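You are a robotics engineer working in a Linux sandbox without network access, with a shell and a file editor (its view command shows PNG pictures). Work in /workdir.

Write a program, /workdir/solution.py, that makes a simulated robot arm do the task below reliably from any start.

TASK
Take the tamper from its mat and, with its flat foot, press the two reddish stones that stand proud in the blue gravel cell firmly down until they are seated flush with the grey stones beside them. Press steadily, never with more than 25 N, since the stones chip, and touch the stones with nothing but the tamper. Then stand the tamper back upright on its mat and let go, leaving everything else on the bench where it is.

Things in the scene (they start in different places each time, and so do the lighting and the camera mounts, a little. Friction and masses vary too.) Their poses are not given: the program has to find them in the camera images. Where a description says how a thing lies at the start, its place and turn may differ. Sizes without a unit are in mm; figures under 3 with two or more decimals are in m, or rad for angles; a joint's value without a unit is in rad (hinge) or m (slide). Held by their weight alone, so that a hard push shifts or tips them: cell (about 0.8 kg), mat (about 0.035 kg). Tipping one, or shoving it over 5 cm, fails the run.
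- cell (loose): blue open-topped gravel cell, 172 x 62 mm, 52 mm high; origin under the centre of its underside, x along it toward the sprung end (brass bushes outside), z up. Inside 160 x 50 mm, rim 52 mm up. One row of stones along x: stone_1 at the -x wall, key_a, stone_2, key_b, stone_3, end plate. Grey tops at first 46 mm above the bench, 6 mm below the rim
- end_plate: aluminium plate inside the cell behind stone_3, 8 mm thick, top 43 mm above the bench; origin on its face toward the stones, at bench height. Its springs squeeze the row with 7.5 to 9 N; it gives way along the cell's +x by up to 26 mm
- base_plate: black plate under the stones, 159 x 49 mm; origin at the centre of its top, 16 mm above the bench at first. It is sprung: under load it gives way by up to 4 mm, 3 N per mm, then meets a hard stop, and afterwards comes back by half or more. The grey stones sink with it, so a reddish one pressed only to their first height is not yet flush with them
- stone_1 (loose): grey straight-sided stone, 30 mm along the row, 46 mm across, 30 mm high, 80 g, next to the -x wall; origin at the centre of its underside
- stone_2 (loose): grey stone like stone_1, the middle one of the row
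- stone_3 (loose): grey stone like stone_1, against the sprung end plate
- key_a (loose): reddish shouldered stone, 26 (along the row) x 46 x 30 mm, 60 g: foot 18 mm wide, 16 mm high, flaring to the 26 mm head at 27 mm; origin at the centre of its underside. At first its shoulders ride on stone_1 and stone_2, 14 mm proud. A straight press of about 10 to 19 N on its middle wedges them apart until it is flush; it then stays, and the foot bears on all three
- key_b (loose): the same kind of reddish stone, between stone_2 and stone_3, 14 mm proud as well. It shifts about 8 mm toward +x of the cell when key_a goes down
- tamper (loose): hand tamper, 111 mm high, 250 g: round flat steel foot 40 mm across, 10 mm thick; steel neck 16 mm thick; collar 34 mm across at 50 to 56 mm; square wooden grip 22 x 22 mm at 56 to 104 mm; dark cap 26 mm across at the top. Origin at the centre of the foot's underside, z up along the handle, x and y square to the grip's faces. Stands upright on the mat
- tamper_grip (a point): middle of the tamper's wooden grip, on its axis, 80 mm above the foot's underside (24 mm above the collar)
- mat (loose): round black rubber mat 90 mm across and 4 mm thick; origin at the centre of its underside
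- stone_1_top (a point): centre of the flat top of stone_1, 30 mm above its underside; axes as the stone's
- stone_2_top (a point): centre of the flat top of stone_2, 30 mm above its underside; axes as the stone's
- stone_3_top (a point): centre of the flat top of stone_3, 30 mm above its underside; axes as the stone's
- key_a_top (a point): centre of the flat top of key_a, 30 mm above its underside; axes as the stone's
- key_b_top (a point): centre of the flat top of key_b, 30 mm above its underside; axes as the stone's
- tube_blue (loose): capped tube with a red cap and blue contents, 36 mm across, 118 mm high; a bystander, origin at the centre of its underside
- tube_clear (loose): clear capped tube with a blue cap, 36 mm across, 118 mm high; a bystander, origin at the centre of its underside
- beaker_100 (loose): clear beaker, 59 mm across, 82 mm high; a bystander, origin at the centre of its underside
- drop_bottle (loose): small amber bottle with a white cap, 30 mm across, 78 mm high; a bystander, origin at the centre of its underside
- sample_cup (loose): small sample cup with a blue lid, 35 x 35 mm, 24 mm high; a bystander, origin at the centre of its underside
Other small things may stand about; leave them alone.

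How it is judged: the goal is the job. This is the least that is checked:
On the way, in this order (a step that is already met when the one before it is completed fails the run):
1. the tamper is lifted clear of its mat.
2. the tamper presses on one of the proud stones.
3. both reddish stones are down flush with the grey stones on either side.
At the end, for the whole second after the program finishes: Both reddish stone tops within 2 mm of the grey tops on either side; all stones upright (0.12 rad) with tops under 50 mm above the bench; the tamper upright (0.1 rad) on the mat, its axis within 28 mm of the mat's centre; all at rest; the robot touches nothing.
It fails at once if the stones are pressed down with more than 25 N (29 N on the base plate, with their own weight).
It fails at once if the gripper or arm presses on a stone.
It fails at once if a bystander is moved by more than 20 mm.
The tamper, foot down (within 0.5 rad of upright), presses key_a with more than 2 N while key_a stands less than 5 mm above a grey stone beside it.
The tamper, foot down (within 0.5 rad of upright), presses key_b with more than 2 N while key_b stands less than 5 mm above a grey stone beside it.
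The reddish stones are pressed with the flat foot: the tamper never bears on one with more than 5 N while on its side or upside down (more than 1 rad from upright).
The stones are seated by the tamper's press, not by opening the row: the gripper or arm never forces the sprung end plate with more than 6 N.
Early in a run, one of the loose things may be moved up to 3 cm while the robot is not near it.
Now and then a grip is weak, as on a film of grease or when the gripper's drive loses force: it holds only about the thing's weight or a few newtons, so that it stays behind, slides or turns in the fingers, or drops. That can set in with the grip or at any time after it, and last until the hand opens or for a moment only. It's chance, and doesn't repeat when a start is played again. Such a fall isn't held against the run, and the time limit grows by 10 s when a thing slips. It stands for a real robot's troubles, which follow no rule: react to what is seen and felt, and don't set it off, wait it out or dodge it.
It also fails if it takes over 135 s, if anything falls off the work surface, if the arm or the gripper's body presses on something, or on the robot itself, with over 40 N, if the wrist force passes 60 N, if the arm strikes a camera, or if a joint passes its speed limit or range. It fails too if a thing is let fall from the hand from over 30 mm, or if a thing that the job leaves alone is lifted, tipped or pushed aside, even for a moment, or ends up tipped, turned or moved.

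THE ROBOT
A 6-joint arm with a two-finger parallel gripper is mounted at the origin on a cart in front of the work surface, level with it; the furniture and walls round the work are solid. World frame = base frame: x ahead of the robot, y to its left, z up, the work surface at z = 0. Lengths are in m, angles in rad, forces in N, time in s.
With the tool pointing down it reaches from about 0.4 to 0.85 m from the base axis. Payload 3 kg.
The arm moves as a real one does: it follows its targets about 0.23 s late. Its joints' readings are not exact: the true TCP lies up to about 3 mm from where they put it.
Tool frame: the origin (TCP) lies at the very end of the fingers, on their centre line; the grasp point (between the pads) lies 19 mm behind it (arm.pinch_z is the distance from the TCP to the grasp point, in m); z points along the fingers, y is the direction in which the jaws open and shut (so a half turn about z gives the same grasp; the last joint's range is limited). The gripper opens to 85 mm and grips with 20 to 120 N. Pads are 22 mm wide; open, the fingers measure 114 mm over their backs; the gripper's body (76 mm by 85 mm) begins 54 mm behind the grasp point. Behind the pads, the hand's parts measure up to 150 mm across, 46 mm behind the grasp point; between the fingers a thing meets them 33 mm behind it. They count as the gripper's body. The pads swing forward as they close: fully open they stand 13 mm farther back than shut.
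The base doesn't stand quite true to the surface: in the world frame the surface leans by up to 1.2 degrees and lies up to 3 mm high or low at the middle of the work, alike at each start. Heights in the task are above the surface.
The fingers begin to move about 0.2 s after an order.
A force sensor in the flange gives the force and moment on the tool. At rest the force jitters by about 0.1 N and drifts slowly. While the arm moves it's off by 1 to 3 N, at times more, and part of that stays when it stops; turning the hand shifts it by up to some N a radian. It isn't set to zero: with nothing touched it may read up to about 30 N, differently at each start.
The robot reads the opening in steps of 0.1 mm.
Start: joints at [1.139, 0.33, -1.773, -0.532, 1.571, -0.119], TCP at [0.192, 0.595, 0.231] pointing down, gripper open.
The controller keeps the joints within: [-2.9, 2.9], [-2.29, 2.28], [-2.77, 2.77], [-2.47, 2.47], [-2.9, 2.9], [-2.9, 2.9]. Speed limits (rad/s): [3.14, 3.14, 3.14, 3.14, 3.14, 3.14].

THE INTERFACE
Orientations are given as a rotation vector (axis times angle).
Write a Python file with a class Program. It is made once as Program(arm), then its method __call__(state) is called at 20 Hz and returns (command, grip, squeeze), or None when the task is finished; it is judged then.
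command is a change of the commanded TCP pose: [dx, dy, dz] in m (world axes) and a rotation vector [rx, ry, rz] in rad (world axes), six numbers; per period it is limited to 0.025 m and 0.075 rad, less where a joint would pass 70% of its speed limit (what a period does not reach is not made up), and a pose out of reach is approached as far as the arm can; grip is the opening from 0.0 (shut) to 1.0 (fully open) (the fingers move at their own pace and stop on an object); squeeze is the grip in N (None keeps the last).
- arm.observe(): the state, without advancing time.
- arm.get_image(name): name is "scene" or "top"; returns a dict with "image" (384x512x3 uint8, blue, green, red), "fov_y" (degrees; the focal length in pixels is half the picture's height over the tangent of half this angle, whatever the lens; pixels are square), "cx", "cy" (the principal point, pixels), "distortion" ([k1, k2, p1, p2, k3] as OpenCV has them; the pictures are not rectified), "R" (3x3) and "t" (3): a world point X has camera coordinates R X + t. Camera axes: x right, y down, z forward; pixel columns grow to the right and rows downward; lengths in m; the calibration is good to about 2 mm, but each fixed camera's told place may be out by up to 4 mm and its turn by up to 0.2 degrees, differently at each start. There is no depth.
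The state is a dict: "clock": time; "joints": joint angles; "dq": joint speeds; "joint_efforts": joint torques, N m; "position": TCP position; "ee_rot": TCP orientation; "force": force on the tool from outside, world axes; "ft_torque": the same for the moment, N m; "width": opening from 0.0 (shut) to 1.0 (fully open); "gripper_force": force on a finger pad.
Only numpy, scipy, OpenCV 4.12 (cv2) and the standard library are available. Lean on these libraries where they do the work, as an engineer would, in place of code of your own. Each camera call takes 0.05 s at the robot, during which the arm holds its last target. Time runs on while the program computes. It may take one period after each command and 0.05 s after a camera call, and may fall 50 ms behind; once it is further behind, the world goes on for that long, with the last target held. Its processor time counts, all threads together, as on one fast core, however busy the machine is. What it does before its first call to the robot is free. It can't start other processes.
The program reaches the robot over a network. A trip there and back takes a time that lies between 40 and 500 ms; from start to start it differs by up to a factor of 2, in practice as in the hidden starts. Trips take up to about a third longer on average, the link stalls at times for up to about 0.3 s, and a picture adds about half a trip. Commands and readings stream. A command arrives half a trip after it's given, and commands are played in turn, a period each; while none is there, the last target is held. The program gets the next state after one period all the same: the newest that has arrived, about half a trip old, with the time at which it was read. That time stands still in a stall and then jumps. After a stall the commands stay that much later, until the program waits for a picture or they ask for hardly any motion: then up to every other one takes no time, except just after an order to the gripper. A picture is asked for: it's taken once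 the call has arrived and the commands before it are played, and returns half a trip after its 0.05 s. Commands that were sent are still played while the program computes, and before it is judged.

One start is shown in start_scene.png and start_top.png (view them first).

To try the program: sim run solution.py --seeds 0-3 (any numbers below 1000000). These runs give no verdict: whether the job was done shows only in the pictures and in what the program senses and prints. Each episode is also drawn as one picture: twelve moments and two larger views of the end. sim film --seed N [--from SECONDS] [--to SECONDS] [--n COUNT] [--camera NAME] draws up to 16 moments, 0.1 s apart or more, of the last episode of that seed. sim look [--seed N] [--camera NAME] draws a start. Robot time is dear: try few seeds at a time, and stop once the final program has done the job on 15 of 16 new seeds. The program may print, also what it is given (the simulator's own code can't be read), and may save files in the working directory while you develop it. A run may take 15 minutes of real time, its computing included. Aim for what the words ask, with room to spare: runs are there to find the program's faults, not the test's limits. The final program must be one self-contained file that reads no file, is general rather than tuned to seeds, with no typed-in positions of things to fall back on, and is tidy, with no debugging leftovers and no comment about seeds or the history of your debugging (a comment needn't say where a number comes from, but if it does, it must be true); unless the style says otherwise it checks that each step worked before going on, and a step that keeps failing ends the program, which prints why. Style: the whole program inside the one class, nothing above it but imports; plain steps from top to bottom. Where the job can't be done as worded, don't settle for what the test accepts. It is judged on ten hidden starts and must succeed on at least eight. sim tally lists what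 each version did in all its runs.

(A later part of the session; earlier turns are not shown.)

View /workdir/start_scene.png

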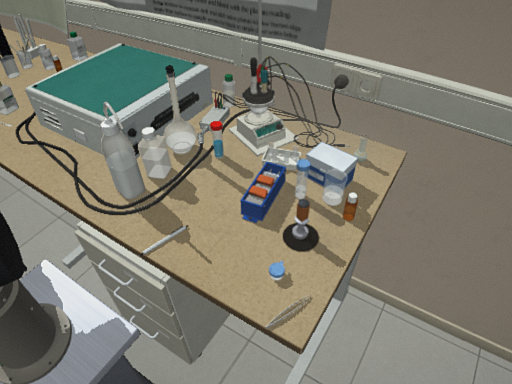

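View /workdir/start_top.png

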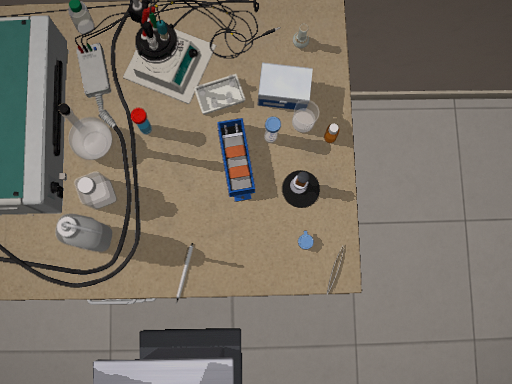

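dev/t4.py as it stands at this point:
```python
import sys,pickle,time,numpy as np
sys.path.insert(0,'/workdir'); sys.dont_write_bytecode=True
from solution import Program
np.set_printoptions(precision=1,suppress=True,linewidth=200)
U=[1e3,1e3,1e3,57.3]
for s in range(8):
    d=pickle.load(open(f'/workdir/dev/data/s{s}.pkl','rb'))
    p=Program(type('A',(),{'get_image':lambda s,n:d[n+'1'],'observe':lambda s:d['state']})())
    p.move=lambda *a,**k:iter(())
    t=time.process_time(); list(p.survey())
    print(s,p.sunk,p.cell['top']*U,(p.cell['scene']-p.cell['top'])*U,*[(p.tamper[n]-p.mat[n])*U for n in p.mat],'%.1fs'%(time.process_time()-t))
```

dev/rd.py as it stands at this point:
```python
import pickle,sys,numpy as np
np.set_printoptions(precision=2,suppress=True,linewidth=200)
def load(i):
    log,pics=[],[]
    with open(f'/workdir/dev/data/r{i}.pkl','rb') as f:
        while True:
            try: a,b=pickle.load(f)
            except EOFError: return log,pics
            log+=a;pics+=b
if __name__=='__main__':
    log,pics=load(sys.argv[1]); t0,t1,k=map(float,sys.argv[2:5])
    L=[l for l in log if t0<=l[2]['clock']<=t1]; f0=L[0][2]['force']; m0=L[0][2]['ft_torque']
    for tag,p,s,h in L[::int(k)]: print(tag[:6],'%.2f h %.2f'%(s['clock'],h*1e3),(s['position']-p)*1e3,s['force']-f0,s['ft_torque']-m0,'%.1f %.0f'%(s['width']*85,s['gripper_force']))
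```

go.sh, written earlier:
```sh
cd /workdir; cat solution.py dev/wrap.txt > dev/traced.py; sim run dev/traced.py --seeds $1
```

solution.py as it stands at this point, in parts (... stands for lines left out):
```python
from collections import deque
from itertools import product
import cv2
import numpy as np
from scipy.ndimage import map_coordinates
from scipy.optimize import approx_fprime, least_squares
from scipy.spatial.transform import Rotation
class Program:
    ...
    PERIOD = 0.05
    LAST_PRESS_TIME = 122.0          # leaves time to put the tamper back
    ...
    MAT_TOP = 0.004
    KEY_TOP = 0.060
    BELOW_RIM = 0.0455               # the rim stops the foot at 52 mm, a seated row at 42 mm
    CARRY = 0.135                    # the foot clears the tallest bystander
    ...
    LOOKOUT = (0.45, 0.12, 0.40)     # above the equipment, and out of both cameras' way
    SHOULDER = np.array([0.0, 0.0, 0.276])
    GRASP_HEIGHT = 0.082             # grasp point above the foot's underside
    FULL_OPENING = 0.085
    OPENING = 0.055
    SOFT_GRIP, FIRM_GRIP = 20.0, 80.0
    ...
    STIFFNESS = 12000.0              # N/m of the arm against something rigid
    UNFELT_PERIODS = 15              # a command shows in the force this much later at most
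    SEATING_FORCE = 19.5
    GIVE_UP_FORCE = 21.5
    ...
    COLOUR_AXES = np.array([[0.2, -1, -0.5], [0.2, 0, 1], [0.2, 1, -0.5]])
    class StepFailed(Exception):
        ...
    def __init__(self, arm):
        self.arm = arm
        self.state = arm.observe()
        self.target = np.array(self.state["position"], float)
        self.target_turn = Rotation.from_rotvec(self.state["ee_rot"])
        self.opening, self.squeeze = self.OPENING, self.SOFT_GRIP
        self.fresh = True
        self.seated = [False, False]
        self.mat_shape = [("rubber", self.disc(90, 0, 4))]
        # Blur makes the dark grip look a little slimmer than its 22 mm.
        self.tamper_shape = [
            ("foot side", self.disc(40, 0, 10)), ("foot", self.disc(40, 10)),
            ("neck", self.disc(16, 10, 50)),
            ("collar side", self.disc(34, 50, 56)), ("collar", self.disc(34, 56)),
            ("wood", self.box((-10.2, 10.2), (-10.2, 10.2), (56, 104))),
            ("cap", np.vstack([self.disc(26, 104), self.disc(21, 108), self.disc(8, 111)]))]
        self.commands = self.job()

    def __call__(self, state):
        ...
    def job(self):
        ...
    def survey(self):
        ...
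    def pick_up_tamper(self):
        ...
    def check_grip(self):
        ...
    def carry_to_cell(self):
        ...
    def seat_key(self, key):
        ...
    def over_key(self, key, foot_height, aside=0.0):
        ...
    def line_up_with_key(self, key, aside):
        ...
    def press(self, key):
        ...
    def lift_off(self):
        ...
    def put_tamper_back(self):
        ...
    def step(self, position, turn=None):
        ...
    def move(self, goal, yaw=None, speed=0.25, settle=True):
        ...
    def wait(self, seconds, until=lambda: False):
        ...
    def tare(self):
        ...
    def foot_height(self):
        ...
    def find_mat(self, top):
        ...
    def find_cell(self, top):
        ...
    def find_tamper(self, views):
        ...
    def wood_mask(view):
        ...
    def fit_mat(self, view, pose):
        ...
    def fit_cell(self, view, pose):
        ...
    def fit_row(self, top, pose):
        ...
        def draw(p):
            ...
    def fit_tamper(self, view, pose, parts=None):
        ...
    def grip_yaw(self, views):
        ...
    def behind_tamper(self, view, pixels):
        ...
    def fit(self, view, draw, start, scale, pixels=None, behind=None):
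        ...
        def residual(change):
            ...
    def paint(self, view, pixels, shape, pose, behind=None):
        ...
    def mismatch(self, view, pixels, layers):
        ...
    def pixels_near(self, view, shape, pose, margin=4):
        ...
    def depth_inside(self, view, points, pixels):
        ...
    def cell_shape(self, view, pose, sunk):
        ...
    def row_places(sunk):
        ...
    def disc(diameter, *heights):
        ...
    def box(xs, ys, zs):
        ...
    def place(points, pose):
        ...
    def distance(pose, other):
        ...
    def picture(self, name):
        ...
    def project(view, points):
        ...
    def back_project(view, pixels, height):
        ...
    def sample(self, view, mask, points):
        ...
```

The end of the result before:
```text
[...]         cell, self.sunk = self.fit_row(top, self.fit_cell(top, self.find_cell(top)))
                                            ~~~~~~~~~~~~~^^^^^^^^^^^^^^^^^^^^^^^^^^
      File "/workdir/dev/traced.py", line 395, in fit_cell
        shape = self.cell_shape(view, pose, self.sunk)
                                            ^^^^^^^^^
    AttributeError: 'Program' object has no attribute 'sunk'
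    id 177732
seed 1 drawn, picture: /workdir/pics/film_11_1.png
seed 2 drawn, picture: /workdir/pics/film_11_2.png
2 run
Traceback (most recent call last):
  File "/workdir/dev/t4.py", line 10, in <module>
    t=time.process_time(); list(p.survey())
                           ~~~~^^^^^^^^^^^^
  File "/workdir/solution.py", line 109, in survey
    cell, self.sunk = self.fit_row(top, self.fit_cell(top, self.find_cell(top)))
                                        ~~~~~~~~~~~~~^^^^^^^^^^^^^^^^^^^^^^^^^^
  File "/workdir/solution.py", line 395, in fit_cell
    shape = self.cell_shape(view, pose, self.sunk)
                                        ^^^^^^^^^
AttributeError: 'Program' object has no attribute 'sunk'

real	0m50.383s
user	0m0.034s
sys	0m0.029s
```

```bash
cd /workdir; grep -q 'self.sunk = np.zeros' solution.py || sed -i 's/^        self.seated = \[False, False\]/&\n        self.sunk = np.zeros(2)/' solution.py
OMP_NUM_THREADS=1 python3 dev/t4.py && time bash dev/go.sh 1-2
```

```text
0 [0.  0.7] [ 598.3 -185.5    0.   337.7] [-2.4  0.4  0.   0.6] [-1.7  4.2  4.  80. ] [-0.7  4.3  4.  80. ] 1.7s
1 [0.  0.7] [ 583.4 -114.6    0.    20.6] [ 4.3 -5.2  0.   0.7] [-3.   0.3  4.  15.6] [-2.9  0.1  4.  15.6] 1.7s
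2 [0.  0.3] [ 506.9 -116.5    0.   341.4] [-6.8  1.9  0.   0.6] [-7.4 -3.9  4.  16.2] [-7.2 -3.9  4.  16.2] 1.5s
3 [0.  0.4] [ 583.4 -181.     0.     4. ] [-0.1  3.5  0.   0.9] [ 2.4 -1.5  4.   8.3] [ 4.  -1.5  4.   8.3] 1.3s
4 [0.  0.4] [605.7 -64.8   0.  340.7] [2.6 2.4 0.  0.9] [-5.3  0.6  4.  31.8] [-4.   0.9  4.  31.8] 1.3s
5 [0.  0.2] [576.7 -70.5   0.  350.3] [2.4 2.  0.  1. ] [-8.7  3.5  4.   1.6] [-8.4  3.5  4.   1.6] 1.4s
6 [0. 1.] [565.8 -41.6   0.  354.6] [2.4 4.5 0.  0.8] [-1.8  1.9  4.  -5.5] [-0.4  1.9  4.  -5.5] 1.6s
7 [0.  0.4] [ 548.7 -156.7    0.   347.6] [-4.3 -0.8  0.   0.4] [-6.8  1.6  4.  39.9] [-6.3  1.7  4.  39.9] 1.7s
seed 1: ran (129.78 s, 1.91 s of it while the program computed)
  peaks (forces smoothed over 0.04 s; joint_speed as a share of its limit): {'wrist_N': 36.87, 'joint_speed': 0.4}
  printed:
    id 190767
      3.2 survey sunk [0.  0.7] cell [ 583.4 -114.6    0.    20.6] mat [ 437.9 -260.2] tamper [-2.9  0.3  4.  15.6]
     15.2 pick_up_tamper [-2.  -2.  63.8] w 21.0
     17.1 carry_to_cell [-2.  -2.  63.8] w 21.0
     20.5 line_up_with_key [-0.8 -1.7 63.8] w 21.0
     39.5 press peak [ 7.5  3.7 22.8] h 51.0 side -1 [-0.8 -1.7 65.5]
    The foot stopped 51.0 mm above the bench; moving it away from the rim.
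     42.0 line_up_with_key [-0.4 -1.8 65.5] w 21.0
     68.0 press peak [ 7.1  2.8 27. ] h 41.7 side 1 [-0.4 -1.8 65.5]
     70.8 line_up_with_key [-0.6 -2.3 65.5] w 21.0
     89.6 press peak [ 7.2  2.5 23. ] h 51.4 side -1 [-0.6 -2.3 64.8]
    The foot stopped 51.4 mm above the bench; moving it away from the rim.
     92.0 line_up_with_key [-0.6 -2.3 64.8] w 21.0
    112.8 press peak [ 9.   3.5 26. ] h 43.3 side 1 [-0.6 -2.3 64.8]
    122.7 put_tamper_back peak [14.2 12.3 35.1] None [-0.6 -2.3 64.8]
    126.1 survey sunk [14. 14.] cell [ 583.5 -114.8    0.    20.5] mat [ 437.9 -260.3] tamper [ 0.5 -1.   4.  15.3]
    Both keys are seated and the tamper stands on its mat.
    held width 21.0..21.0 force 78..82
seed 2: ran (132.66 s, 1.7 s of it while the program computed)
  peaks (forces smoothed over 0.04 s; joint_speed as a share of its limit): {'wrist_N': 32.98, 'joint_speed': 0.29}
  printed:
    id 177732
      3.3 survey sunk [0.  0.5] cell [ 506.8 -116.6    0.   341.4] mat [ 536.5 -251.1] tamper [-7.4 -3.9  4.  16.2]
     15.5 pick_up_tamper [ 2.9 -5.5 63.7] w 0.0
    Step failed: the jaws are 0.0 mm apart, so not flat on the tamper's grip.
     18.9 put_tamper_back peak [0.5 0.4 0.6] None [ 2.9 -5.5 63.7]
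     21.2 survey sunk [0.  0.3] cell [ 506.8 -116.7    0.   341.4] mat [ 536.5 -251.1] tamper [-9.8  2.2  4.  16.8]
     33.4 pick_up_tamper [ 3.2 -5.5 63.7] w 21.0
     35.3 carry_to_cell [ 3.2 -5.5 63.7] w 21.0
     38.9 line_up_with_key [ 3.7 -4.9 63.7] w 21.0
     64.3 press peak [ 7.7  3.8 22.7] h 46.1 side -1 [ 3.7 -4.9 63. ]
    The foot stopped 46.1 mm above the bench; moving it away from the rim.
     66.9 line_up_with_key [ 4.2 -4.5 63. ] w 21.0
     88.0 press peak [ 6.4  3.  20.7] h 41.9 side -1 [ 4.2 -4.5 63. ]
     90.9 line_up_with_key [ 5.2 -4.  63. ] w 21.0
    108.1 press peak [ 7.7  3.6 22.5] h 51.3 side -1 [ 5.2 -4.  62. ]
    The foot stopped 51.3 mm above the bench; moving it away from the rim.
    110.8 line_up_with_key [ 5.8 -3.6 62. ] w 21.0
    Step failed: time ran out while pressing.
    131.0 put_tamper_back peak [16.2 11.1 29.7] None [ 5.8 -3.6 62. ]
    Stopped: no time for another look, 1 of 2 keys felt seated.
    held width 0.0..21.0 force 0..81
seed 1 drawn, picture: /workdir/pics/film_13_1.png
seed 2 drawn, picture: /workdir/pics/film_13_2.png
2 run

real	5m6.997s
user	0m0.042s
sys	0m0.025s
```

```bash
cd /workdir/dev; python3 rd.py 190767 20.7 69 10; echo;  python3 rd.py 190767 117.5 122.7 3; echo; python3 rd.py 177732 10.5 17 3;  echo; python3 rd.py 177732 39.1 88 14
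cat > sheet.py <<'E'
import cv2,sys,numpy as np
from rd import load
A=[]
for i in sys.argv[1:]:
  log,pics=load(i)
  for tag,t,v in pics:
    if v['name']!='scene' or tag in('carry_to_cell','put_tamper_back'): continue
    P=[l[2]['position'] for l in log if (l[0]=='press' if tag=='survey' else l[2]['clock']>=t)][0]*[1,1,0]+[0,0,.07]
    x,y=cv2.projectPoints(P[None],v['rvec'],v['t'],v['K'],v['lens'])[0][0,0].astype(int)
    a=cv2.resize(v['image'][y-40:y+40,x-40:x+40],(320,320),interpolation=cv2.INTER_CUBIC); cv2.putText(a,'%s %.0f'%(tag[:7],t),(2,14),0,.5,(0,255,255)); A.append(a)
while len(A)%6: A.append(A[0]*0)
cv2.imwrite('z.png',np.vstack([np.hstack(A[i:i+6]) for i in range(0,len(A),6)]))
E
python3 sheet.py 190767 177732
```

View /workdir/dev/z.png

```text
press 20.70 h 65.57 [-1.14  0.1   0.57] [0. 0. 0.] [0. 0. 0.] 21.0 78
press 21.20 h 64.45 [-1.41  0.21  0.35] [0.66 0.26 0.06] [ 0.01 -0.02  0.01] 21.0 78
press 21.70 h 64.41 [-0.55  0.16  1.29] [0.38 0.52 0.35] [ 0.02 -0.01  0.  ] 21.0 78
press 22.20 h 63.91 [0.04 0.31 1.78] [ 0.17  0.29 -0.  ] [0.03 0.   0.  ] 21.0 78
press 22.70 h 63.34 [0.55 0.46 2.2 ] [-0.06  0.58  0.3 ] [ 0.02 -0.    0.  ] 21.0 78
press 23.20 h 62.70 [0.91 0.32 2.51] [0.28 1.39 0.69] [ 0.03 -0.02  0.02] 21.0 78
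press 23.70 h 60.00 [0.87 0.32 2.5 ] [1.57 0.35 2.21] [-0.17 -0.29  0.03] 21.0 78
press 24.20 h 59.16 [0.72 0.37 2.03] [1.39 0.27 9.81] [-0.11 -0.39  0.  ] 21.0 79
press 24.70 h 58.75 [0.77 0.33 2.26] [ 0.58  1.25 10.83] [ 0.07 -0.19  0.01] 21.0 79
press 25.20 h 58.25 [0.93 0.22 2.16] [-0.32  1.76 11.9 ] [0.27 0.15 0.02] 21.0 80
press 25.70 h 57.94 [1.06 0.12 2.36] [-0.87  2.36 12.28] [0.39 0.39 0.01] 21.0 80
press 26.20 h 57.43 [0.95 0.11 2.21] [-0.16  1.48 13.44] [0.12 0.04 0.01] 21.0 80
press 26.70 h 57.16 [0.98 0.04 2.34] [-0.37  1.47 14.41] [0.22 0.15 0.02] 21.0 80
press 27.20 h 56.77 [1.02 0.01 2.29] [-0.17  1.1  14.8 ] [0.23 0.14 0.01] 21.0 80
press 27.70 h 56.54 [ 1.06 -0.04  2.37] [-0.33  1.37 15.4 ] [0.3  0.19 0.04] 21.0 80
press 28.20 h 56.25 [ 1.1  -0.12  2.38] [-0.07  1.99 15.99] [0.34 0.2  0.03] 21.0 80
press 28.70 h 56.04 [ 1.12 -0.17  2.46] [ 0.11  1.5  15.08] [0.35 0.18 0.03] 21.0 80
press 29.20 h 55.76 [ 1.03 -0.28  2.51] [ 0.04  2.26 14.82] [0.38 0.22 0.03] 21.0 80
press 29.70 h 55.47 [ 1.01 -0.4   2.47] [-0.16  2.46 15.63] [0.45 0.15 0.03] 21.0 80
press 30.20 h 55.17 [ 0.92 -0.51  2.44] [ 0.83  1.65 16.93] [ 0.24 -0.2   0.01] 21.0 80
press 30.70 h 54.92 [ 0.94 -0.62  2.5 ] [ 0.33  3.23 15.88] [0.45 0.05 0.04] 21.0 80
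press 31.20 h 54.66 [ 0.92 -0.72  2.44] [ 0.37  2.93 17.32] [ 0.44 -0.    0.03] 21.0 80
press 31.70 h 54.35 [ 0.77 -0.8   2.39] [ 1.73  1.35 17.79] [ 0.22 -0.51  0.02] 21.0 80
press 32.19 h 54.13 [ 0.79 -0.93  2.38] [ 0.76  2.39 18.63] [ 0.46 -0.26  0.  ] 21.0 80
press 32.70 h 53.87 [ 0.72 -1.04  2.36] [ 0.48  2.94 17.91] [ 0.62 -0.29  0.  ] 21.0 80
press 33.20 h 53.64 [ 0.63 -1.13  2.22] [ 1.61  1.81 19.95] [ 0.37 -0.58  0.02] 21.0 80
press 33.70 h 53.46 [ 0.57 -1.28  2.34] [ 1.06  2.36 17.72] [ 0.47 -0.46  0.02] 21.0 80
press 34.20 h 53.23 [ 0.56 -1.38  2.24] [ 1.01  2.74 17.88] [ 0.64 -0.43  0.01] 21.0 80
press 34.70 h 53.08 [ 0.49 -1.5   2.29] [ 1.48  2.68 20.02] [ 0.63 -0.49  0.02] 21.0 80
press 35.20 h 52.85 [ 0.41 -1.6   2.18] [ 1.95  3.46 19.62] [ 0.79 -0.54  0.01] 21.0 80
press 35.69 h 52.69 [ 0.26 -1.69  2.17] [ 2.77  2.67 20.95] [ 0.58 -0.84  0.04] 21.0 80
press 36.20 h 52.43 [ 0.23 -1.32  2.18] [ 2.38 -1.41 18.17] [-0.46 -0.82  0.01] 21.0 80
press 36.70 h 52.04 [ 0.04 -1.14  1.89] [ 4.57 -1.72 18.95] [-0.54 -1.26  0.01] 21.0 80
press 37.20 h 51.86 [-0.04 -1.08  1.97] [ 4.26 -1.39 18.56] [-0.32 -1.05  0.  ] 21.0 81
press 37.70 h 51.52 [-0.25 -1.02  1.67] [ 5.8  -0.73 20.85] [-0.25 -1.51  0.01] 21.0 81
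press 38.20 h 51.37 [-0.4  -1.07  1.71] [ 4.99  1.11 20.39] [ 0.14 -1.25 -0.01] 21.0 81
press 38.70 h 51.02 [-0.62 -1.07  1.37] [ 6.55  0.42 21.7 ] [-0.06 -1.67  0.  ] 21.0 81
lift_o 39.20 h 50.88 [ -4.07   0.28 -13.67] [ 7.1   0.26 22.3 ] [-0.16 -1.84  0.01] 21.0 81
line_u 39.70 h 58.04 [  2.84  -2.63 -19.71] [-0.19  0.98 -0.59] [0.04 0.   0.01] 21.0 78
line_u 40.20 h 78.38 [ 1.54 -1.11  9.51] [-0.11  0.94 -0.23] [ 0.02 -0.    0.01] 21.0 78
line_u 40.70 h 75.68 [ 1.   -0.28 10.68] [ 0.15  0.25 -0.34] [0.03 0.01 0.02] 21.0 78
line_u 41.77 h 65.57 [-0.19  0.18  0.57] [0.06 0.49 0.86] [ 0.02 -0.04  0.03] 21.0 78
press 42.27 h 65.51 [-0.54  0.31  0.51] [-0.24  0.84  1.05] [ 0.02 -0.03  0.01] 21.0 78
press 42.77 h 65.05 [-0.65  0.36  1.05] [-0.12  0.66  0.27] [ 0.02 -0.02  0.01] 21.0 78
press 43.27 h 64.32 [-0.56  0.32  1.32] [-0.08  0.88  0.55] [ 0.02 -0.05  0.04] 21.0 78
press 43.77 h 63.74 [-0.13  0.16  1.74] [ 0.54  0.41 -0.29] [ 0.03 -0.01  0.02] 21.0 78
press 44.27 h 63.07 [0.33 0.27 2.07] [-0.01  0.4   0.15] [ 0.02 -0.02  0.01] 21.0 78
press 44.77 h 62.41 [0.69 0.13 2.41] [ 0.45  0.37 -0.89] [ 0.03 -0.01  0.  ] 21.0 78
press 45.27 h 60.89 [0.14 0.34 1.89] [-0.04  0.49  0.47] [ 0.02 -0.02  0.  ] 21.0 78
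press 45.77 h 59.79 [0.03 0.38 1.79] [ 0.28 -0.07  0.11] [ 0.   -0.01 -0.  ] 21.0 78
press 46.27 h 58.79 [0.02 0.39 1.79] [-0.36  0.28  0.21] [ 0.02 -0.02 -0.01] 21.0 78
press 46.77 h 57.79 [0.02 0.39 1.79] [0.24 0.25 0.41] [ 0.02 -0.03 -0.01] 21.0 78
press 47.27 h 56.79 [0.02 0.38 1.79] [-0.    0.46  0.13] [ 0.04 -0.01  0.02] 21.0 78
press 47.77 h 55.80 [-0.17  0.09  1.8 ] [0.46 0.45 0.57] [ 0.   -0.03  0.01] 21.0 78
press 48.27 h 54.79 [-0.48 -0.06  1.79] [0.91 0.21 0.9 ] [ 0.02 -0.04  0.03] 21.0 78
press 48.77 h 53.71 [-0.51  0.27  1.71] [0.49 0.98 0.67] [ 0.02 -0.02  0.02] 21.0 78
press 49.27 h 52.60 [-0.67  0.2   1.59] [0.28 0.66 1.6 ] [0.06 0.01 0.01] 21.0 78
press 49.77 h 51.97 [-0.32  0.01  1.24] [-3.98  2.26 12.64] [0.62 1.11 0.01] 21.0 80
press 50.27 h 51.65 [-0.22 -0.18  1.51] [-5.02  1.67 14.33] [0.54 1.31 0.03] 21.0 80
press 50.77 h 51.32 [ 0.   -0.29  1.41] [-5.16  0.97 15.26] [0.39 1.37 0.01] 21.0 80
press 51.27 h 51.09 [ 0.02 -0.4   1.71] [-4.59  0.72 15.11] [0.15 1.17 0.02] 21.0 80
press 51.77 h 50.76 [ 0.21 -0.55  1.76] [-5.64  1.55 13.99] [0.31 1.49 0.02] 21.0 80
press 52.27 h 50.50 [ 0.33 -0.66  1.96] [-5.67  0.81 13.61] [0.18 1.47 0.02] 21.0 80
press 52.77 h 50.17 [ 0.48 -0.79  2.07] [-5.65  0.88 13.74] [0.19 1.54 0.02] 21.0 80
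press 53.27 h 49.88 [ 0.62 -0.92  2.2 ] [-6.11  1.05 14.08] [0.14 1.58 0.03] 21.0 80
press 53.77 h 49.58 [ 0.76 -1.04  2.36] [-6.96  1.17 14.33] [0.16 1.65 0.01] 21.0 80
press 54.27 h 49.28 [ 0.91 -1.16  2.5 ] [-6.6   1.08 13.83] [0.13 1.61 0.03] 21.0 80
press 54.77 h 48.99 [ 1.05 -1.28  2.68] [-6.37  0.94 13.19] [0.16 1.66 0.02] 21.0 80
press 55.27 h 48.66 [ 1.18 -1.4   2.8 ] [-6.51  1.48 13.68] [0.11 1.65 0.02] 21.0 80
press 55.77 h 48.32 [ 1.32 -1.55  2.92] [-6.36  1.4  13.7 ] [0.09 1.64 0.03] 21.0 80
press 56.27 h 48.05 [ 1.56 -1.39  3.17] [-5.75 -0.9  12.48] [-0.56  1.41  0.01] 21.0 80
press 56.77 h 47.80 [ 1.4  -1.26  3.43] [-3.12 -1.69 11.99] [-0.72  0.9   0.02] 21.0 80
press 57.27 h 47.18 [ 1.53 -1.27  3.06] [-3.66  0.66 15.99] [-0.14  0.97 -0.01] 21.0 80
press 57.77 h 46.86 [ 1.5  -1.32  3.14] [-2.16  0.77 16.31] [-0.23  0.66  0.01] 21.0 80
press 58.27 h 46.56 [ 1.65 -1.43  3.16] [-3.79  1.64 15.89] [0.06 0.91 0.02] 21.0 80
press 58.77 h 46.28 [ 1.61 -1.48  3.21] [-1.79  0.73 16.79] [-0.14  0.53  0.02] 21.0 80
press 59.27 h 46.04 [ 1.76 -1.63  3.41] [-4.27  1.82 15.85] [0.25 0.96 0.01] 21.0 80
press 59.77 h 44.60 [ 1.03 -0.93  2.5 ] [ 0.98 -1.57  5.89] [-0.55 -0.4  -0.01] 21.0 79
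press 60.27 h 43.18 [0.11 0.12 1.85] [ 1.95 -1.65 10.09] [-0.54 -0.73 -0.02] 21.0 79
press 60.77 h 42.78 [0.49 0.03 1.52] [-3.99  1.38 17.04] [0.31 0.73 0.  ] 21.0 80
press 61.27 h 42.68 [ 0.65 -0.    1.88] [-4.25  1.86 17.23] [0.36 0.86 0.01] 21.0 80
press 61.77 h 42.31 [ 0.7  -0.02  1.6 ] [-2.81  0.41 17.64] [ 0.06  0.54 -0.  ] 21.0 80
press 62.27 h 42.31 [0.75 0.02 1.82] [-2.52  0.41 18.24] [-0.01  0.4   0.03] 21.0 80
press 62.77 h 42.32 [0.77 0.05 2.02] [-1.94  0.08 17.21] [-0.05  0.36 -0.01] 21.0 80
press 63.27 h 42.32 [0.8  0.09 2.26] [-1.65 -0.19 16.61] [-0.05  0.32  0.  ] 21.0 80
press 63.77 h 41.91 [0.89 0.11 1.89] [-2.32  0.64 19.94] [ 0.17  0.51 -0.02] 21.0 81
press 64.27 h 41.83 [0.95 0.1  1.95] [-2.06  0.81 19.89] [ 0.11  0.48 -0.02] 21.0 81
press 64.77 h 41.84 [1.02 0.09 2.01] [-2.14  0.88 19.88] [ 0.16  0.47 -0.01] 21.0 81
press 65.27 h 41.83 [1.08 0.09 2.13] [-1.89  0.8  19.89] [0.12 0.49 0.01] 21.0 81
press 65.77 h 41.84 [1.05 0.12 2.25] [-1.61  0.54 19.41] [-0.    0.28  0.  ] 21.0 81
press 66.27 h 41.85 [1.08 0.14 2.39] [-1.11  0.03 18.89] [-0.04  0.24  0.01] 21.0 81
press 66.77 h 41.86 [1.1  0.16 2.55] [-1.29  0.18 18.37] [-0.05  0.22 -0.  ] 21.0 81
lift_o 67.27 h 41.67 [-1.68  1.26 -8.14] [-4.85  1.81 27.11] [ 0.47  1.02 -0.01] 21.0 82
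lift_o 67.77 h 42.33 [  0.32   0.47 -33.07] [0.26 0.27 4.73] [-0.2  -0.1   0.01] 21.0 79
line_u 68.27 h 66.01 [-36.77  -9.89 -11.87] [-0.09  1.2  -0.16] [0.04 0.01 0.02] 21.0 78
line_u 68.77 h 82.86 [-28.25  -9.2   11.14] [-0.61  0.69  1.14] [0.03 0.   0.03] 21.0 78

put_ta 117.52 h 13.25 [0.05 0.03 4.25] [0. 0. 0.] [0. 0. 0.] 21.0 78
put_ta 117.67 h 10.67 [-0.01  0.09  1.67] [-0.05 -0.77 -0.21] [-0.    0.02 -0.01] 21.0 78
put_ta 117.82 h 9.92 [-0.04  0.11  0.92] [ 0.51 -1.14 -0.54] [ 0.02  0.01 -0.01] 21.0 78
put_ta 117.97 h 9.69 [-0.06  0.13  0.69] [ 0.26 -1.03 -0.62] [ 0.01  0.01 -0.03] 21.0 78
put_ta 118.12 h 9.61 [-0.07  0.13  0.74] [-0.1  -0.94 -0.78] [ 0.    0.   -0.03] 21.0 78
put_ta 118.26 h 9.60 [-0.07  0.14  1.1 ] [ 0.01 -1.   -0.53] [ 0.    0.   -0.03] 21.0 78
put_ta 118.42 h 9.58 [-0.08  0.14  1.45] [ 0.13 -1.05 -0.67] [-0.02 -0.01 -0.03] 21.0 78
put_ta 118.57 h 9.56 [-0.09  0.15  1.81] [ 0.15 -1.26 -0.81] [-0.01  0.02 -0.02] 21.0 78
put_ta 118.72 h 9.25 [-0.19  0.22  1.87] [-0.12 -1.35 -0.47] [-0.    0.03 -0.05] 21.0 78
put_ta 118.87 h 9.20 [0.03 0.06 2.2 ] [-0.33 -1.08 -0.51] [-0.01  0.02  0.  ] 21.0 78
put_ta 119.02 h 8.84 [0.04 0.04 2.22] [ 0.07 -0.67 -0.31] [-0.01  0.01 -0.01] 21.0 78
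put_ta 119.17 h 8.49 [0.07 0.01 2.24] [-0.25 -0.11 -0.34] [ 0.   -0.   -0.02] 21.0 78
put_ta 119.32 h 8.14 [ 0.11 -0.02  2.27] [-0.6  -0.21 -0.25] [-0.01  0.01 -0.02] 21.0 78
put_ta 119.47 h 7.35 [-0.36  0.37  1.85] [-0.1  -0.6  -0.12] [ 0.    0.01 -0.02] 21.0 78
put_ta 119.62 h 7.04 [-0.31  0.33  1.91] [-0.93 -1.19 -0.25] [ 0.01  0.01 -0.02] 21.0 78
put_ta 119.77 h 6.70 [-0.27  0.29  1.95] [-0.61 -1.2  -0.37] [-0.02  0.02 -0.01] 21.0 78
put_ta 119.92 h 6.35 [-0.23  0.26  1.98] [-0.35 -0.76  0.04] [ 0.01  0.03 -0.03] 21.0 78
put_ta 120.07 h 6.01 [-0.19  0.23  2.01] [-0.61 -1.56  0.2 ] [-0.    0.01 -0.03] 21.0 78
put_ta 120.22 h 5.67 [-0.15  0.2   2.04] [-0.35 -1.26  0.01] [ 0.01  0.01 -0.03] 21.0 78
put_ta 120.37 h 5.32 [-0.12  0.17  2.07] [-0.54 -1.09  0.07] [-0.   -0.   -0.04] 21.0 78
put_ta 120.52 h 4.98 [-0.08  0.14  2.11] [-0.77 -1.14  0.31] [-0.    0.   -0.02] 21.0 78
put_ta 120.67 h 4.64 [-0.03  0.11  2.14] [-0.52 -1.29 -0.44] [ 0.    0.01 -0.03] 21.0 78
put_ta 120.82 h 4.30 [0.01 0.07 2.17] [-0.19 -1.32 -0.45] [-0.01  0.03 -0.01] 21.0 78
put_ta 120.97 h 3.95 [0.04 0.05 2.2 ] [ 0.17 -0.92 -0.09] [-0.02 -0.   -0.  ] 21.0 78
put_ta 121.12 h 3.60 [0.07 0.02 2.23] [ 0.28 -0.8   0.28] [ 0.   -0.01 -0.01] 21.0 78
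put_ta 121.27 h 3.26 [ 0.11 -0.02  2.26] [ 0.4  -0.62  0.61] [-0.   -0.02 -0.02] 21.0 78
put_ta 121.42 h 3.14 [ 0.25 -0.12  2.14] [-4.3   3.27  9.51] [0.92 1.07 0.02] 21.0 79
put_ta 121.57 h 3.09 [ 0.3  -0.17  2.09] [-8.11  5.69 19.36] [1.45 1.81 0.05] 21.0 81
put_ta 121.72 h 3.06 [ 0.4  -0.23  2.06] [-12.37   9.49  29.05] [2.47 2.77 0.06] 21.0 82
put_ta 121.87 h 2.96 [ 0.43 -0.28  1.96] [ 0.   -1.27  0.53] [-0.3  -0.08 -0.01] 21.6 32
put_ta 122.02 h 1.97 [ 0.02 -0.15  0.97] [ 0.1  -0.91  2.32] [ 0.01  0.01 -0.01] 43.0 0
put_ta 122.17 h 1.83 [-0.02 -0.12 -3.19] [-0.17 -1.32  2.05] [-0.01  0.02 -0.03] 55.0 0
put_ta 122.32 h 1.81 [ -0.03  -0.11 -21.42] [-0.14 -1.23  1.83] [-0.    0.02 -0.03] 55.0 0
put_ta 122.47 h 1.81 [ -0.03  -0.11 -44.19] [-0.16 -1.59  2.34] [ 0.   -0.   -0.03] 55.0 0
put_ta 122.62 h 1.81 [ -0.03  -0.11 -58.17] [-0.13 -1.26  2.3 ] [ 0.01  0.02 -0.02] 55.0 0

pick_u 10.52 h 0.00 [ 0.11  0.2  39.99] [0. 0. 0.] [0. 0. 0.] 55.0 0
pick_u 10.67 h 0.00 [ 0.11  0.21 26.75] [ 0.28  0.34 -0.56] [ 0.   -0.01  0.  ] 55.0 0
pick_u 10.82 h 0.00 [ 0.07  0.23 14.99] [-0.35 -1.43 -0.71] [ 0.01 -0.03 -0.01] 55.0 0
pick_u 10.97 h 0.00 [0.02 0.27 6.49] [-0.06 -0.2  -0.35] [-0.01 -0.    0.  ] 55.0 0
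pick_u 11.12 h 0.00 [0.   0.28 2.34] [-0.45 -0.07 -0.03] [ 0.02  0.   -0.01] 55.0 0
pick_u 11.27 h 0.00 [0.03 0.27 1.08] [-0.07 -0.41 -0.05] [0.   0.01 0.  ] 55.0 0
pick_u 11.42 h 0.00 [0.03 0.26 0.73] [-0.11 -0.43  0.13] [ 0.01 -0.   -0.01] 55.0 0
pick_u 11.57 h 0.00 [0.03 0.26 0.63] [-0.64 -0.83 -0.23] [ 0.01 -0.   -0.01] 55.0 0
pick_u 11.72 h 0.00 [0.02 0.28 0.59] [-0.21 -0.76  0.02] [ 0.01 -0.01 -0.  ] 55.0 0
pick_u 11.87 h 0.00 [0.01 0.28 0.58] [-0.01 -0.53 -0.02] [ 0.   -0.01 -0.  ] 55.0 0
pick_u 12.02 h 0.00 [0.   0.28 0.57] [-0.17 -0.77 -0.16] [ 0.   -0.01 -0.02] 38.1 0
pick_u 12.17 h 0.00 [-0.04  0.49  0.44] [ 0.61 -0.03 -2.52] [ 0.06 -0.14 -0.  ] 21.5 28
pick_u 12.32 h 0.00 [-0.05  0.5   0.44] [-0.6  -0.27 -1.74] [ 0.09  0.04 -0.01] 21.5 29
pick_u 12.47 h 0.00 [-0.04  0.49  0.45] [-0.54 -0.5  -1.43] [ 0.09  0.08 -0.01] 21.7 12
pick_u 12.62 h 0.00 [-0.04  0.49  0.44] [-0.33 -0.09 -1.31] [ 0.1   0.08 -0.01] 21.7 12
pick_u 12.77 h 0.00 [-0.04  0.48  0.45] [-0.51 -0.25 -1.34] [0.09 0.06 0.01] 21.7 12
pick_u 12.92 h 0.00 [-0.04  0.49  0.45] [-0.57 -0.35 -1.34] [ 0.09  0.08 -0.02] 21.7 12
pick_u 13.07 h 0.00 [-0.04  0.48  0.45] [-0.43 -0.45 -1.62] [0.1  0.06 0.  ] 21.7 12
pick_u 13.22 h 0.00 [-0.05  0.49  0.45] [-0.53 -0.36 -1.53] [ 0.09  0.07 -0.01] 21.7 12
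pick_u 13.37 h 0.00 [-0.04  0.49  0.45] [-0.7  -0.36 -1.35] [ 0.11  0.07 -0.01] 21.7 12
pick_u 13.52 h 4.00 [-0.04  0.49 -0.  ] [-0.54 -0.44 -1.42] [ 0.09  0.08 -0.  ] 21.7 12
pick_u 14.28 h 4.01 [-0.04  0.49 -6.54] [-0.42 -0.4  -1.46] [0.1  0.06 0.01] 21.7 12
pick_u 14.43 h 4.01 [ -0.04   0.49 -20.17] [-0.56 -0.36 -1.64] [ 0.11  0.07 -0.01] 21.7 12
pick_u 14.58 h 4.01 [ -0.04   0.49 -39.24] [-0.51 -0.3  -1.6 ] [0.09 0.06 0.02] 21.7 12
pick_u 14.73 h 4.00 [ -0.04   0.49 -61.45] [-0.62 -0.3  -1.32] [0.1  0.07 0.  ] 21.7 12
pick_u 14.88 h 7.33 [ -0.73   0.92 -80.8 ] [ 0.19 -1.36 -2.69] [-0.25 -0.08  0.  ] 21.7 12
pick_u 15.03 h 18.61 [ -2.26   1.91 -89.92] [-0.22 -1.67 -2.01] [-0.3  -0.1  -0.02] 21.7 9
pick_u 15.18 h 35.73 [ -2.31   1.96 -88.46] [-0.79  0.32 -1.82] [ 0.03 -0.   -0.01] 21.5 12
pick_u 15.33 h 56.39 [ -2.02   1.73 -76.84] [-0.44  0.1  -1.31] [0.02 0.01 0.  ] 8.3 0
carry_ 15.48 h 78.16 [ -1.51   0.87 -56.84] [-0.64 -0.62 -0.32] [-0.   -0.01 -0.01] 0.0 0
carry_ 15.63 h 98.56 [  3.19 -10.02 -36.44] [-0.48 -0.52 -1.09] [ 0.02 -0.01 -0.01] 0.0 0
carry_ 15.78 h 115.12 [ 12.49 -31.95 -19.88] [-0.58  0.01 -0.4 ] [ 0.   -0.02 -0.01] 0.0 0
carry_ 15.93 h 127.07 [ 25.49 -61.42  -7.93] [-0.04 -0.42 -0.75] [ 0.02 -0.    0.  ] 0.0 0
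carry_ 16.08 h 133.12 [ 38.42 -92.21  -1.88] [-0.34 -0.12 -1.74] [0.04 0.01 0.  ] 0.0 0
carry_ 16.23 h 137.39 [  47.1  -113.84    2.39] [ 1.35 -2.43 -0.57] [-0.01 -0.01  0.01] 0.0 0
carry_ 16.38 h 135.38 [  45.84 -111.66    0.38] [-0.49 -1.96 -0.61] [ 0.01 -0.03 -0.01] 0.0 0
carry_ 16.53 h 135.73 [ 38.1  -92.01   0.73] [-0.19 -1.21 -0.85] [ 0.01 -0.02 -0.01] 0.0 0
carry_ 16.68 h 135.88 [ 26.04 -62.81   0.88] [-1.04 -1.08 -1.39] [ 0.04 -0.03 -0.  ] 0.0 0
carry_ 16.83 h 135.90 [ 14.64 -35.76   0.9 ] [ 0.01 -0.54 -0.46] [ 0.06 -0.    0.  ] 0.0 0
carry_ 16.98 h 135.93 [  6.18 -15.41   0.93] [ 0.05 -0.54 -2.04] [ 0.07  0.03 -0.  ] 0.0 0

press 39.11 h 65.58 [-0.4  -0.02  0.58] [0. 0. 0.] [0. 0. 0.] 21.0 78
press 39.81 h 64.84 [-0.61  0.07  1.24] [-0.61  0.15 -0.14] [ 0.   -0.02 -0.02] 21.0 78
press 40.51 h 64.28 [0.28 0.32 2.08] [-0.4  -0.2  -0.74] [ 0.01 -0.02  0.01] 21.0 78
press 41.21 h 62.67 [0.03 0.44 1.87] [-0.15 -0.4  -0.15] [ 0.   -0.04 -0.01] 21.0 78
press 41.91 h 61.26 [0.02 0.46 1.86] [-0.56  0.02 -0.3 ] [ 0.01 -0.02 -0.01] 21.0 78
press 42.61 h 59.86 [0.02 0.45 1.83] [ 0.25 -0.1   0.64] [-0.03 -0.03  0.01] 21.0 78
press 43.31 h 59.49 [0.26 0.37 1.73] [-2.59  0.05  6.27] [0.12 0.43 0.01] 21.0 79
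press 44.01 h 58.60 [0.37 0.33 1.72] [-1.99  0.64  8.95] [0.14 0.48 0.02] 21.0 79
press 44.71 h 57.86 [0.5  0.28 1.72] [-2.83  1.4  10.94] [ 0.26  0.62 -0.  ] 21.0 80
press 45.41 h 57.26 [0.63 0.22 1.76] [-3.3   2.   12.23] [ 0.28  0.69 -0.01] 21.0 80
press 46.11 h 56.75 [0.75 0.16 1.88] [-2.41  0.94 12.78] [0.27 0.61 0.01] 21.0 80
press 46.81 h 56.28 [0.84 0.11 1.99] [-1.95  1.1  13.37] [0.16 0.51 0.02] 21.0 80
press 47.51 h 55.84 [0.87 0.09 2.08] [-1.49  0.02 13.56] [0.02 0.33 0.01] 21.0 80
press 48.21 h 55.39 [0.86 0.08 2.16] [-1.14  0.75 14.02] [0.1  0.34 0.01] 21.0 80
press 48.91 h 54.87 [0.87 0.07 2.14] [-1.15  0.64 15.02] [0.09 0.31 0.  ] 21.0 80
press 49.61 h 54.40 [0.87 0.04 2.22] [-0.94  0.95 14.78] [ 0.08  0.27 -0.  ] 21.0 80
press 50.31 h 53.86 [0.89 0.   2.17] [-1.16  1.44 15.14] [0.09 0.24 0.02] 21.0 80
press 51.01 h 53.38 [ 0.9  -0.04  2.2 ] [-1.22  1.08 14.83] [ 0.05  0.2  -0.  ] 21.0 80
press 51.71 h 52.89 [ 0.9  -0.09  2.2 ] [-0.76  0.81 14.69] [ 0.02  0.15 -0.01] 21.0 80
press 52.41 h 52.42 [ 0.88 -0.14  2.21] [-0.65  1.32 14.75] [0.05 0.17 0.01] 21.0 80
press 53.11 h 51.97 [ 0.9  -0.18  2.22] [-0.77  0.54 15.28] [ 0.08  0.16 -0.  ] 21.0 80
press 53.81 h 51.49 [ 0.88 -0.21  2.23] [-0.65  1.26 15.68] [0.07 0.13 0.01] 21.0 80
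press 54.51 h 51.02 [ 0.86 -0.23  2.25] [-0.26  0.69 15.33] [-0.    0.05  0.01] 21.0 80
press 55.21 h 50.56 [ 0.87 -0.25  2.22] [-0.66  0.15 15.89] [-0.02 -0.02  0.  ] 21.0 80
press 55.91 h 50.12 [ 0.86 -0.26  2.18] [-0.15  0.4  16.02] [-0.06 -0.12 -0.  ] 21.0 80
press 56.61 h 49.72 [ 0.82 -0.26  2.23] [ 0.34  0.24 15.98] [-0.09 -0.19  0.  ] 21.0 80
press 57.31 h 49.27 [ 0.76 -0.26  2.21] [ 0.65 -0.22 16.16] [-0.11 -0.27  0.01] 21.0 80
press 58.01 h 48.79 [ 0.69 -0.25  2.07] [-0.28  0.1  16.83] [-0.12 -0.25 -0.  ] 21.0 80
press 58.71 h 48.39 [ 0.63 -0.25  2.06] [ 0.75  0.11 16.96] [-0.15 -0.35  0.  ] 21.0 80
press 59.41 h 48.00 [ 0.5  -0.24  2.04] [ 2.09 -0.59 17.89] [-0.33 -0.62 -0.01] 21.0 81
press 60.11 h 47.59 [ 0.35 -0.2   1.91] [ 3.24 -1.32 18.65] [-0.47 -0.87  0.  ] 21.0 81
press 60.81 h 47.25 [ 0.24 -0.16  1.8 ] [ 2.97 -1.34 18.61] [-0.48 -0.91  0.02] 21.0 81
press 61.51 h 46.93 [ 0.04 -0.08  1.68] [ 4.08 -2.07 20.32] [-0.6  -1.17 -0.  ] 21.0 81
press 62.21 h 46.63 [-0.13  0.    1.58] [ 3.62 -1.13 20.42] [-0.44 -1.09  0.01] 21.0 81
press 62.91 h 46.30 [-0.4   0.11  1.46] [ 5.21 -2.27 19.52] [-0.61 -1.38 -0.  ] 21.0 81
lift_o 63.61 h 45.97 [-2.92  1.13 -6.28] [ 6.33 -2.6  20.9 ] [-0.64 -1.55  0.01] 21.0 81
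line_u 64.31 h 50.75 [  0.78  -0.59 -29.05] [ 0.13  1.21 -1.44] [ 0.02  0.02 -0.  ] 21.0 78
line_u 65.01 h 78.13 [-1.38 -2.55 10.54] [-0.39  0.19 -1.19] [ 0.01 -0.02  0.  ] 21.0 78
line_u 65.71 h 68.86 [ 1.29 -0.27  3.86] [-0.13  0.8  -0.88] [ 0.01 -0.01 -0.01] 21.0 78
press 67.03 h 65.56 [-0.57 -0.13  0.56] [ 0.11  0.73 -0.64] [ 0.   -0.02  0.  ] 21.0 78
press 67.72 h 64.97 [-0.59  0.62  1.07] [-0.3  -0.01 -0.47] [ 0.01 -0.01 -0.02] 21.0 78
press 68.42 h 64.26 [-0.08  0.42  1.74] [ 0.18  0.24 -0.74] [-0.   -0.01 -0.01] 21.0 78
press 69.12 h 63.44 [0.57 0.17 2.32] [ 0.29  0.01 -0.67] [ 0.01 -0.03  0.  ] 21.0 78
press 69.83 h 61.61 [0.04 0.37 1.86] [-0.4   0.17 -0.37] [ 0.03 -0.01 -0.02] 21.0 78
press 70.53 h 60.22 [0.01 0.38 1.83] [-0.41  0.67  0.2 ] [-0.   -0.02  0.01] 21.0 78
press 71.22 h 58.85 [0.   0.38 1.81] [-0.11  0.11  0.06] [-0.   -0.02  0.01] 21.0 78
press 71.92 h 57.49 [0.   0.39 1.78] [-0.31  0.22  0.53] [-0.02 -0.03 -0.01] 21.0 78
press 72.62 h 56.16 [0.   0.39 1.78] [0.36 1.41 0.38] [-0.03 -0.04 -0.01] 21.0 78
press 73.33 h 54.85 [-0.39  0.52  1.79] [-0.22  0.78  0.27] [-0.02 -0.01  0.  ] 21.0 78
press 74.03 h 53.41 [-0.56  0.55  1.7 ] [-0.24  0.86  0.56] [-0.03 -0.04 -0.01] 21.0 78
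press 74.72 h 51.93 [-0.75  0.6   1.57] [-0.55  1.    0.52] [-0.01 -0.02 -0.  ] 21.0 78
press 75.42 h 50.43 [-0.94  0.64  1.43] [-0.56  0.45  0.1 ] [-0.01 -0.03 -0.01] 21.0 78
press 76.12 h 48.91 [-1.15  0.69  1.23] [-0.31  0.09  0.96] [ 0.01 -0.03 -0.03] 21.0 78
press 76.83 h 48.13 [-0.48  0.4   1.85] [-0.31  0.64 -0.47] [-0.   -0.03 -0.01] 21.0 78
press 77.53 h 47.14 [0.11 0.16 1.58] [-4.48  2.9  10.96] [ 0.57  1.09 -0.01] 21.0 80
press 78.22 h 46.66 [0.38 0.   1.81] [-5.32  3.23 12.2 ] [ 0.65  1.37 -0.01] 21.0 80
press 78.92 h 46.17 [ 0.63 -0.12  1.9 ] [-5.32  2.73 12.75] [ 0.58  1.45 -0.02] 21.0 80
press 79.62 h 45.35 [ 0.54 -0.13  1.82] [ 0.47 -0.39  3.69] [-0.4 -0.3  0. ] 21.0 79
press 80.33 h 44.60 [ 0.51 -0.11  2.09] [-0.9   1.1   5.83] [ 0.11  0.27 -0.01] 21.0 79
press 81.03 h 43.42 [ 0.55 -0.13  2.04] [-0.44 -0.04  6.53] [-0.22 -0.04 -0.02] 21.0 79
press 81.72 h 42.82 [ 0.74 -0.17  1.76] [-3.19  2.32 15.48] [ 0.46  0.82 -0.01] 21.0 80
press 82.42 h 42.54 [ 0.89 -0.25  1.79] [-3.64  2.42 16.41] [ 0.45  0.81 -0.03] 21.0 80
press 83.12 h 42.40 [ 1.01 -0.29  1.86] [-3.41  2.13 17.25] [ 0.42  0.73 -0.03] 21.0 81
press 83.83 h 42.31 [ 1.12 -0.35  1.94] [-3.2   2.37 17.57] [ 0.38  0.68 -0.03] 21.0 81
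press 84.53 h 42.23 [ 1.2  -0.38  2.  ] [-2.27  1.46 17.94] [ 0.19  0.46 -0.02] 21.0 81
press 85.22 h 42.18 [ 1.4  -0.45  2.16] [-4.24  2.91 16.98] [ 0.54  0.9  -0.02] 21.0 81
press 85.92 h 42.14 [ 1.34 -0.46  2.29] [-1.79  1.61 17.06] [ 0.06  0.22 -0.04] 21.0 81
press 86.62 h 42.17 [ 1.34 -0.46  2.59] [-1.08  1.25 15.45] [-0.02  0.1  -0.03] 21.0 80
lift_o 87.33 h 41.77 [-2.47  1.04 -9.75] [-1.89  2.16 19.69] [ 0.24  0.39 -0.03] 21.0 81
```

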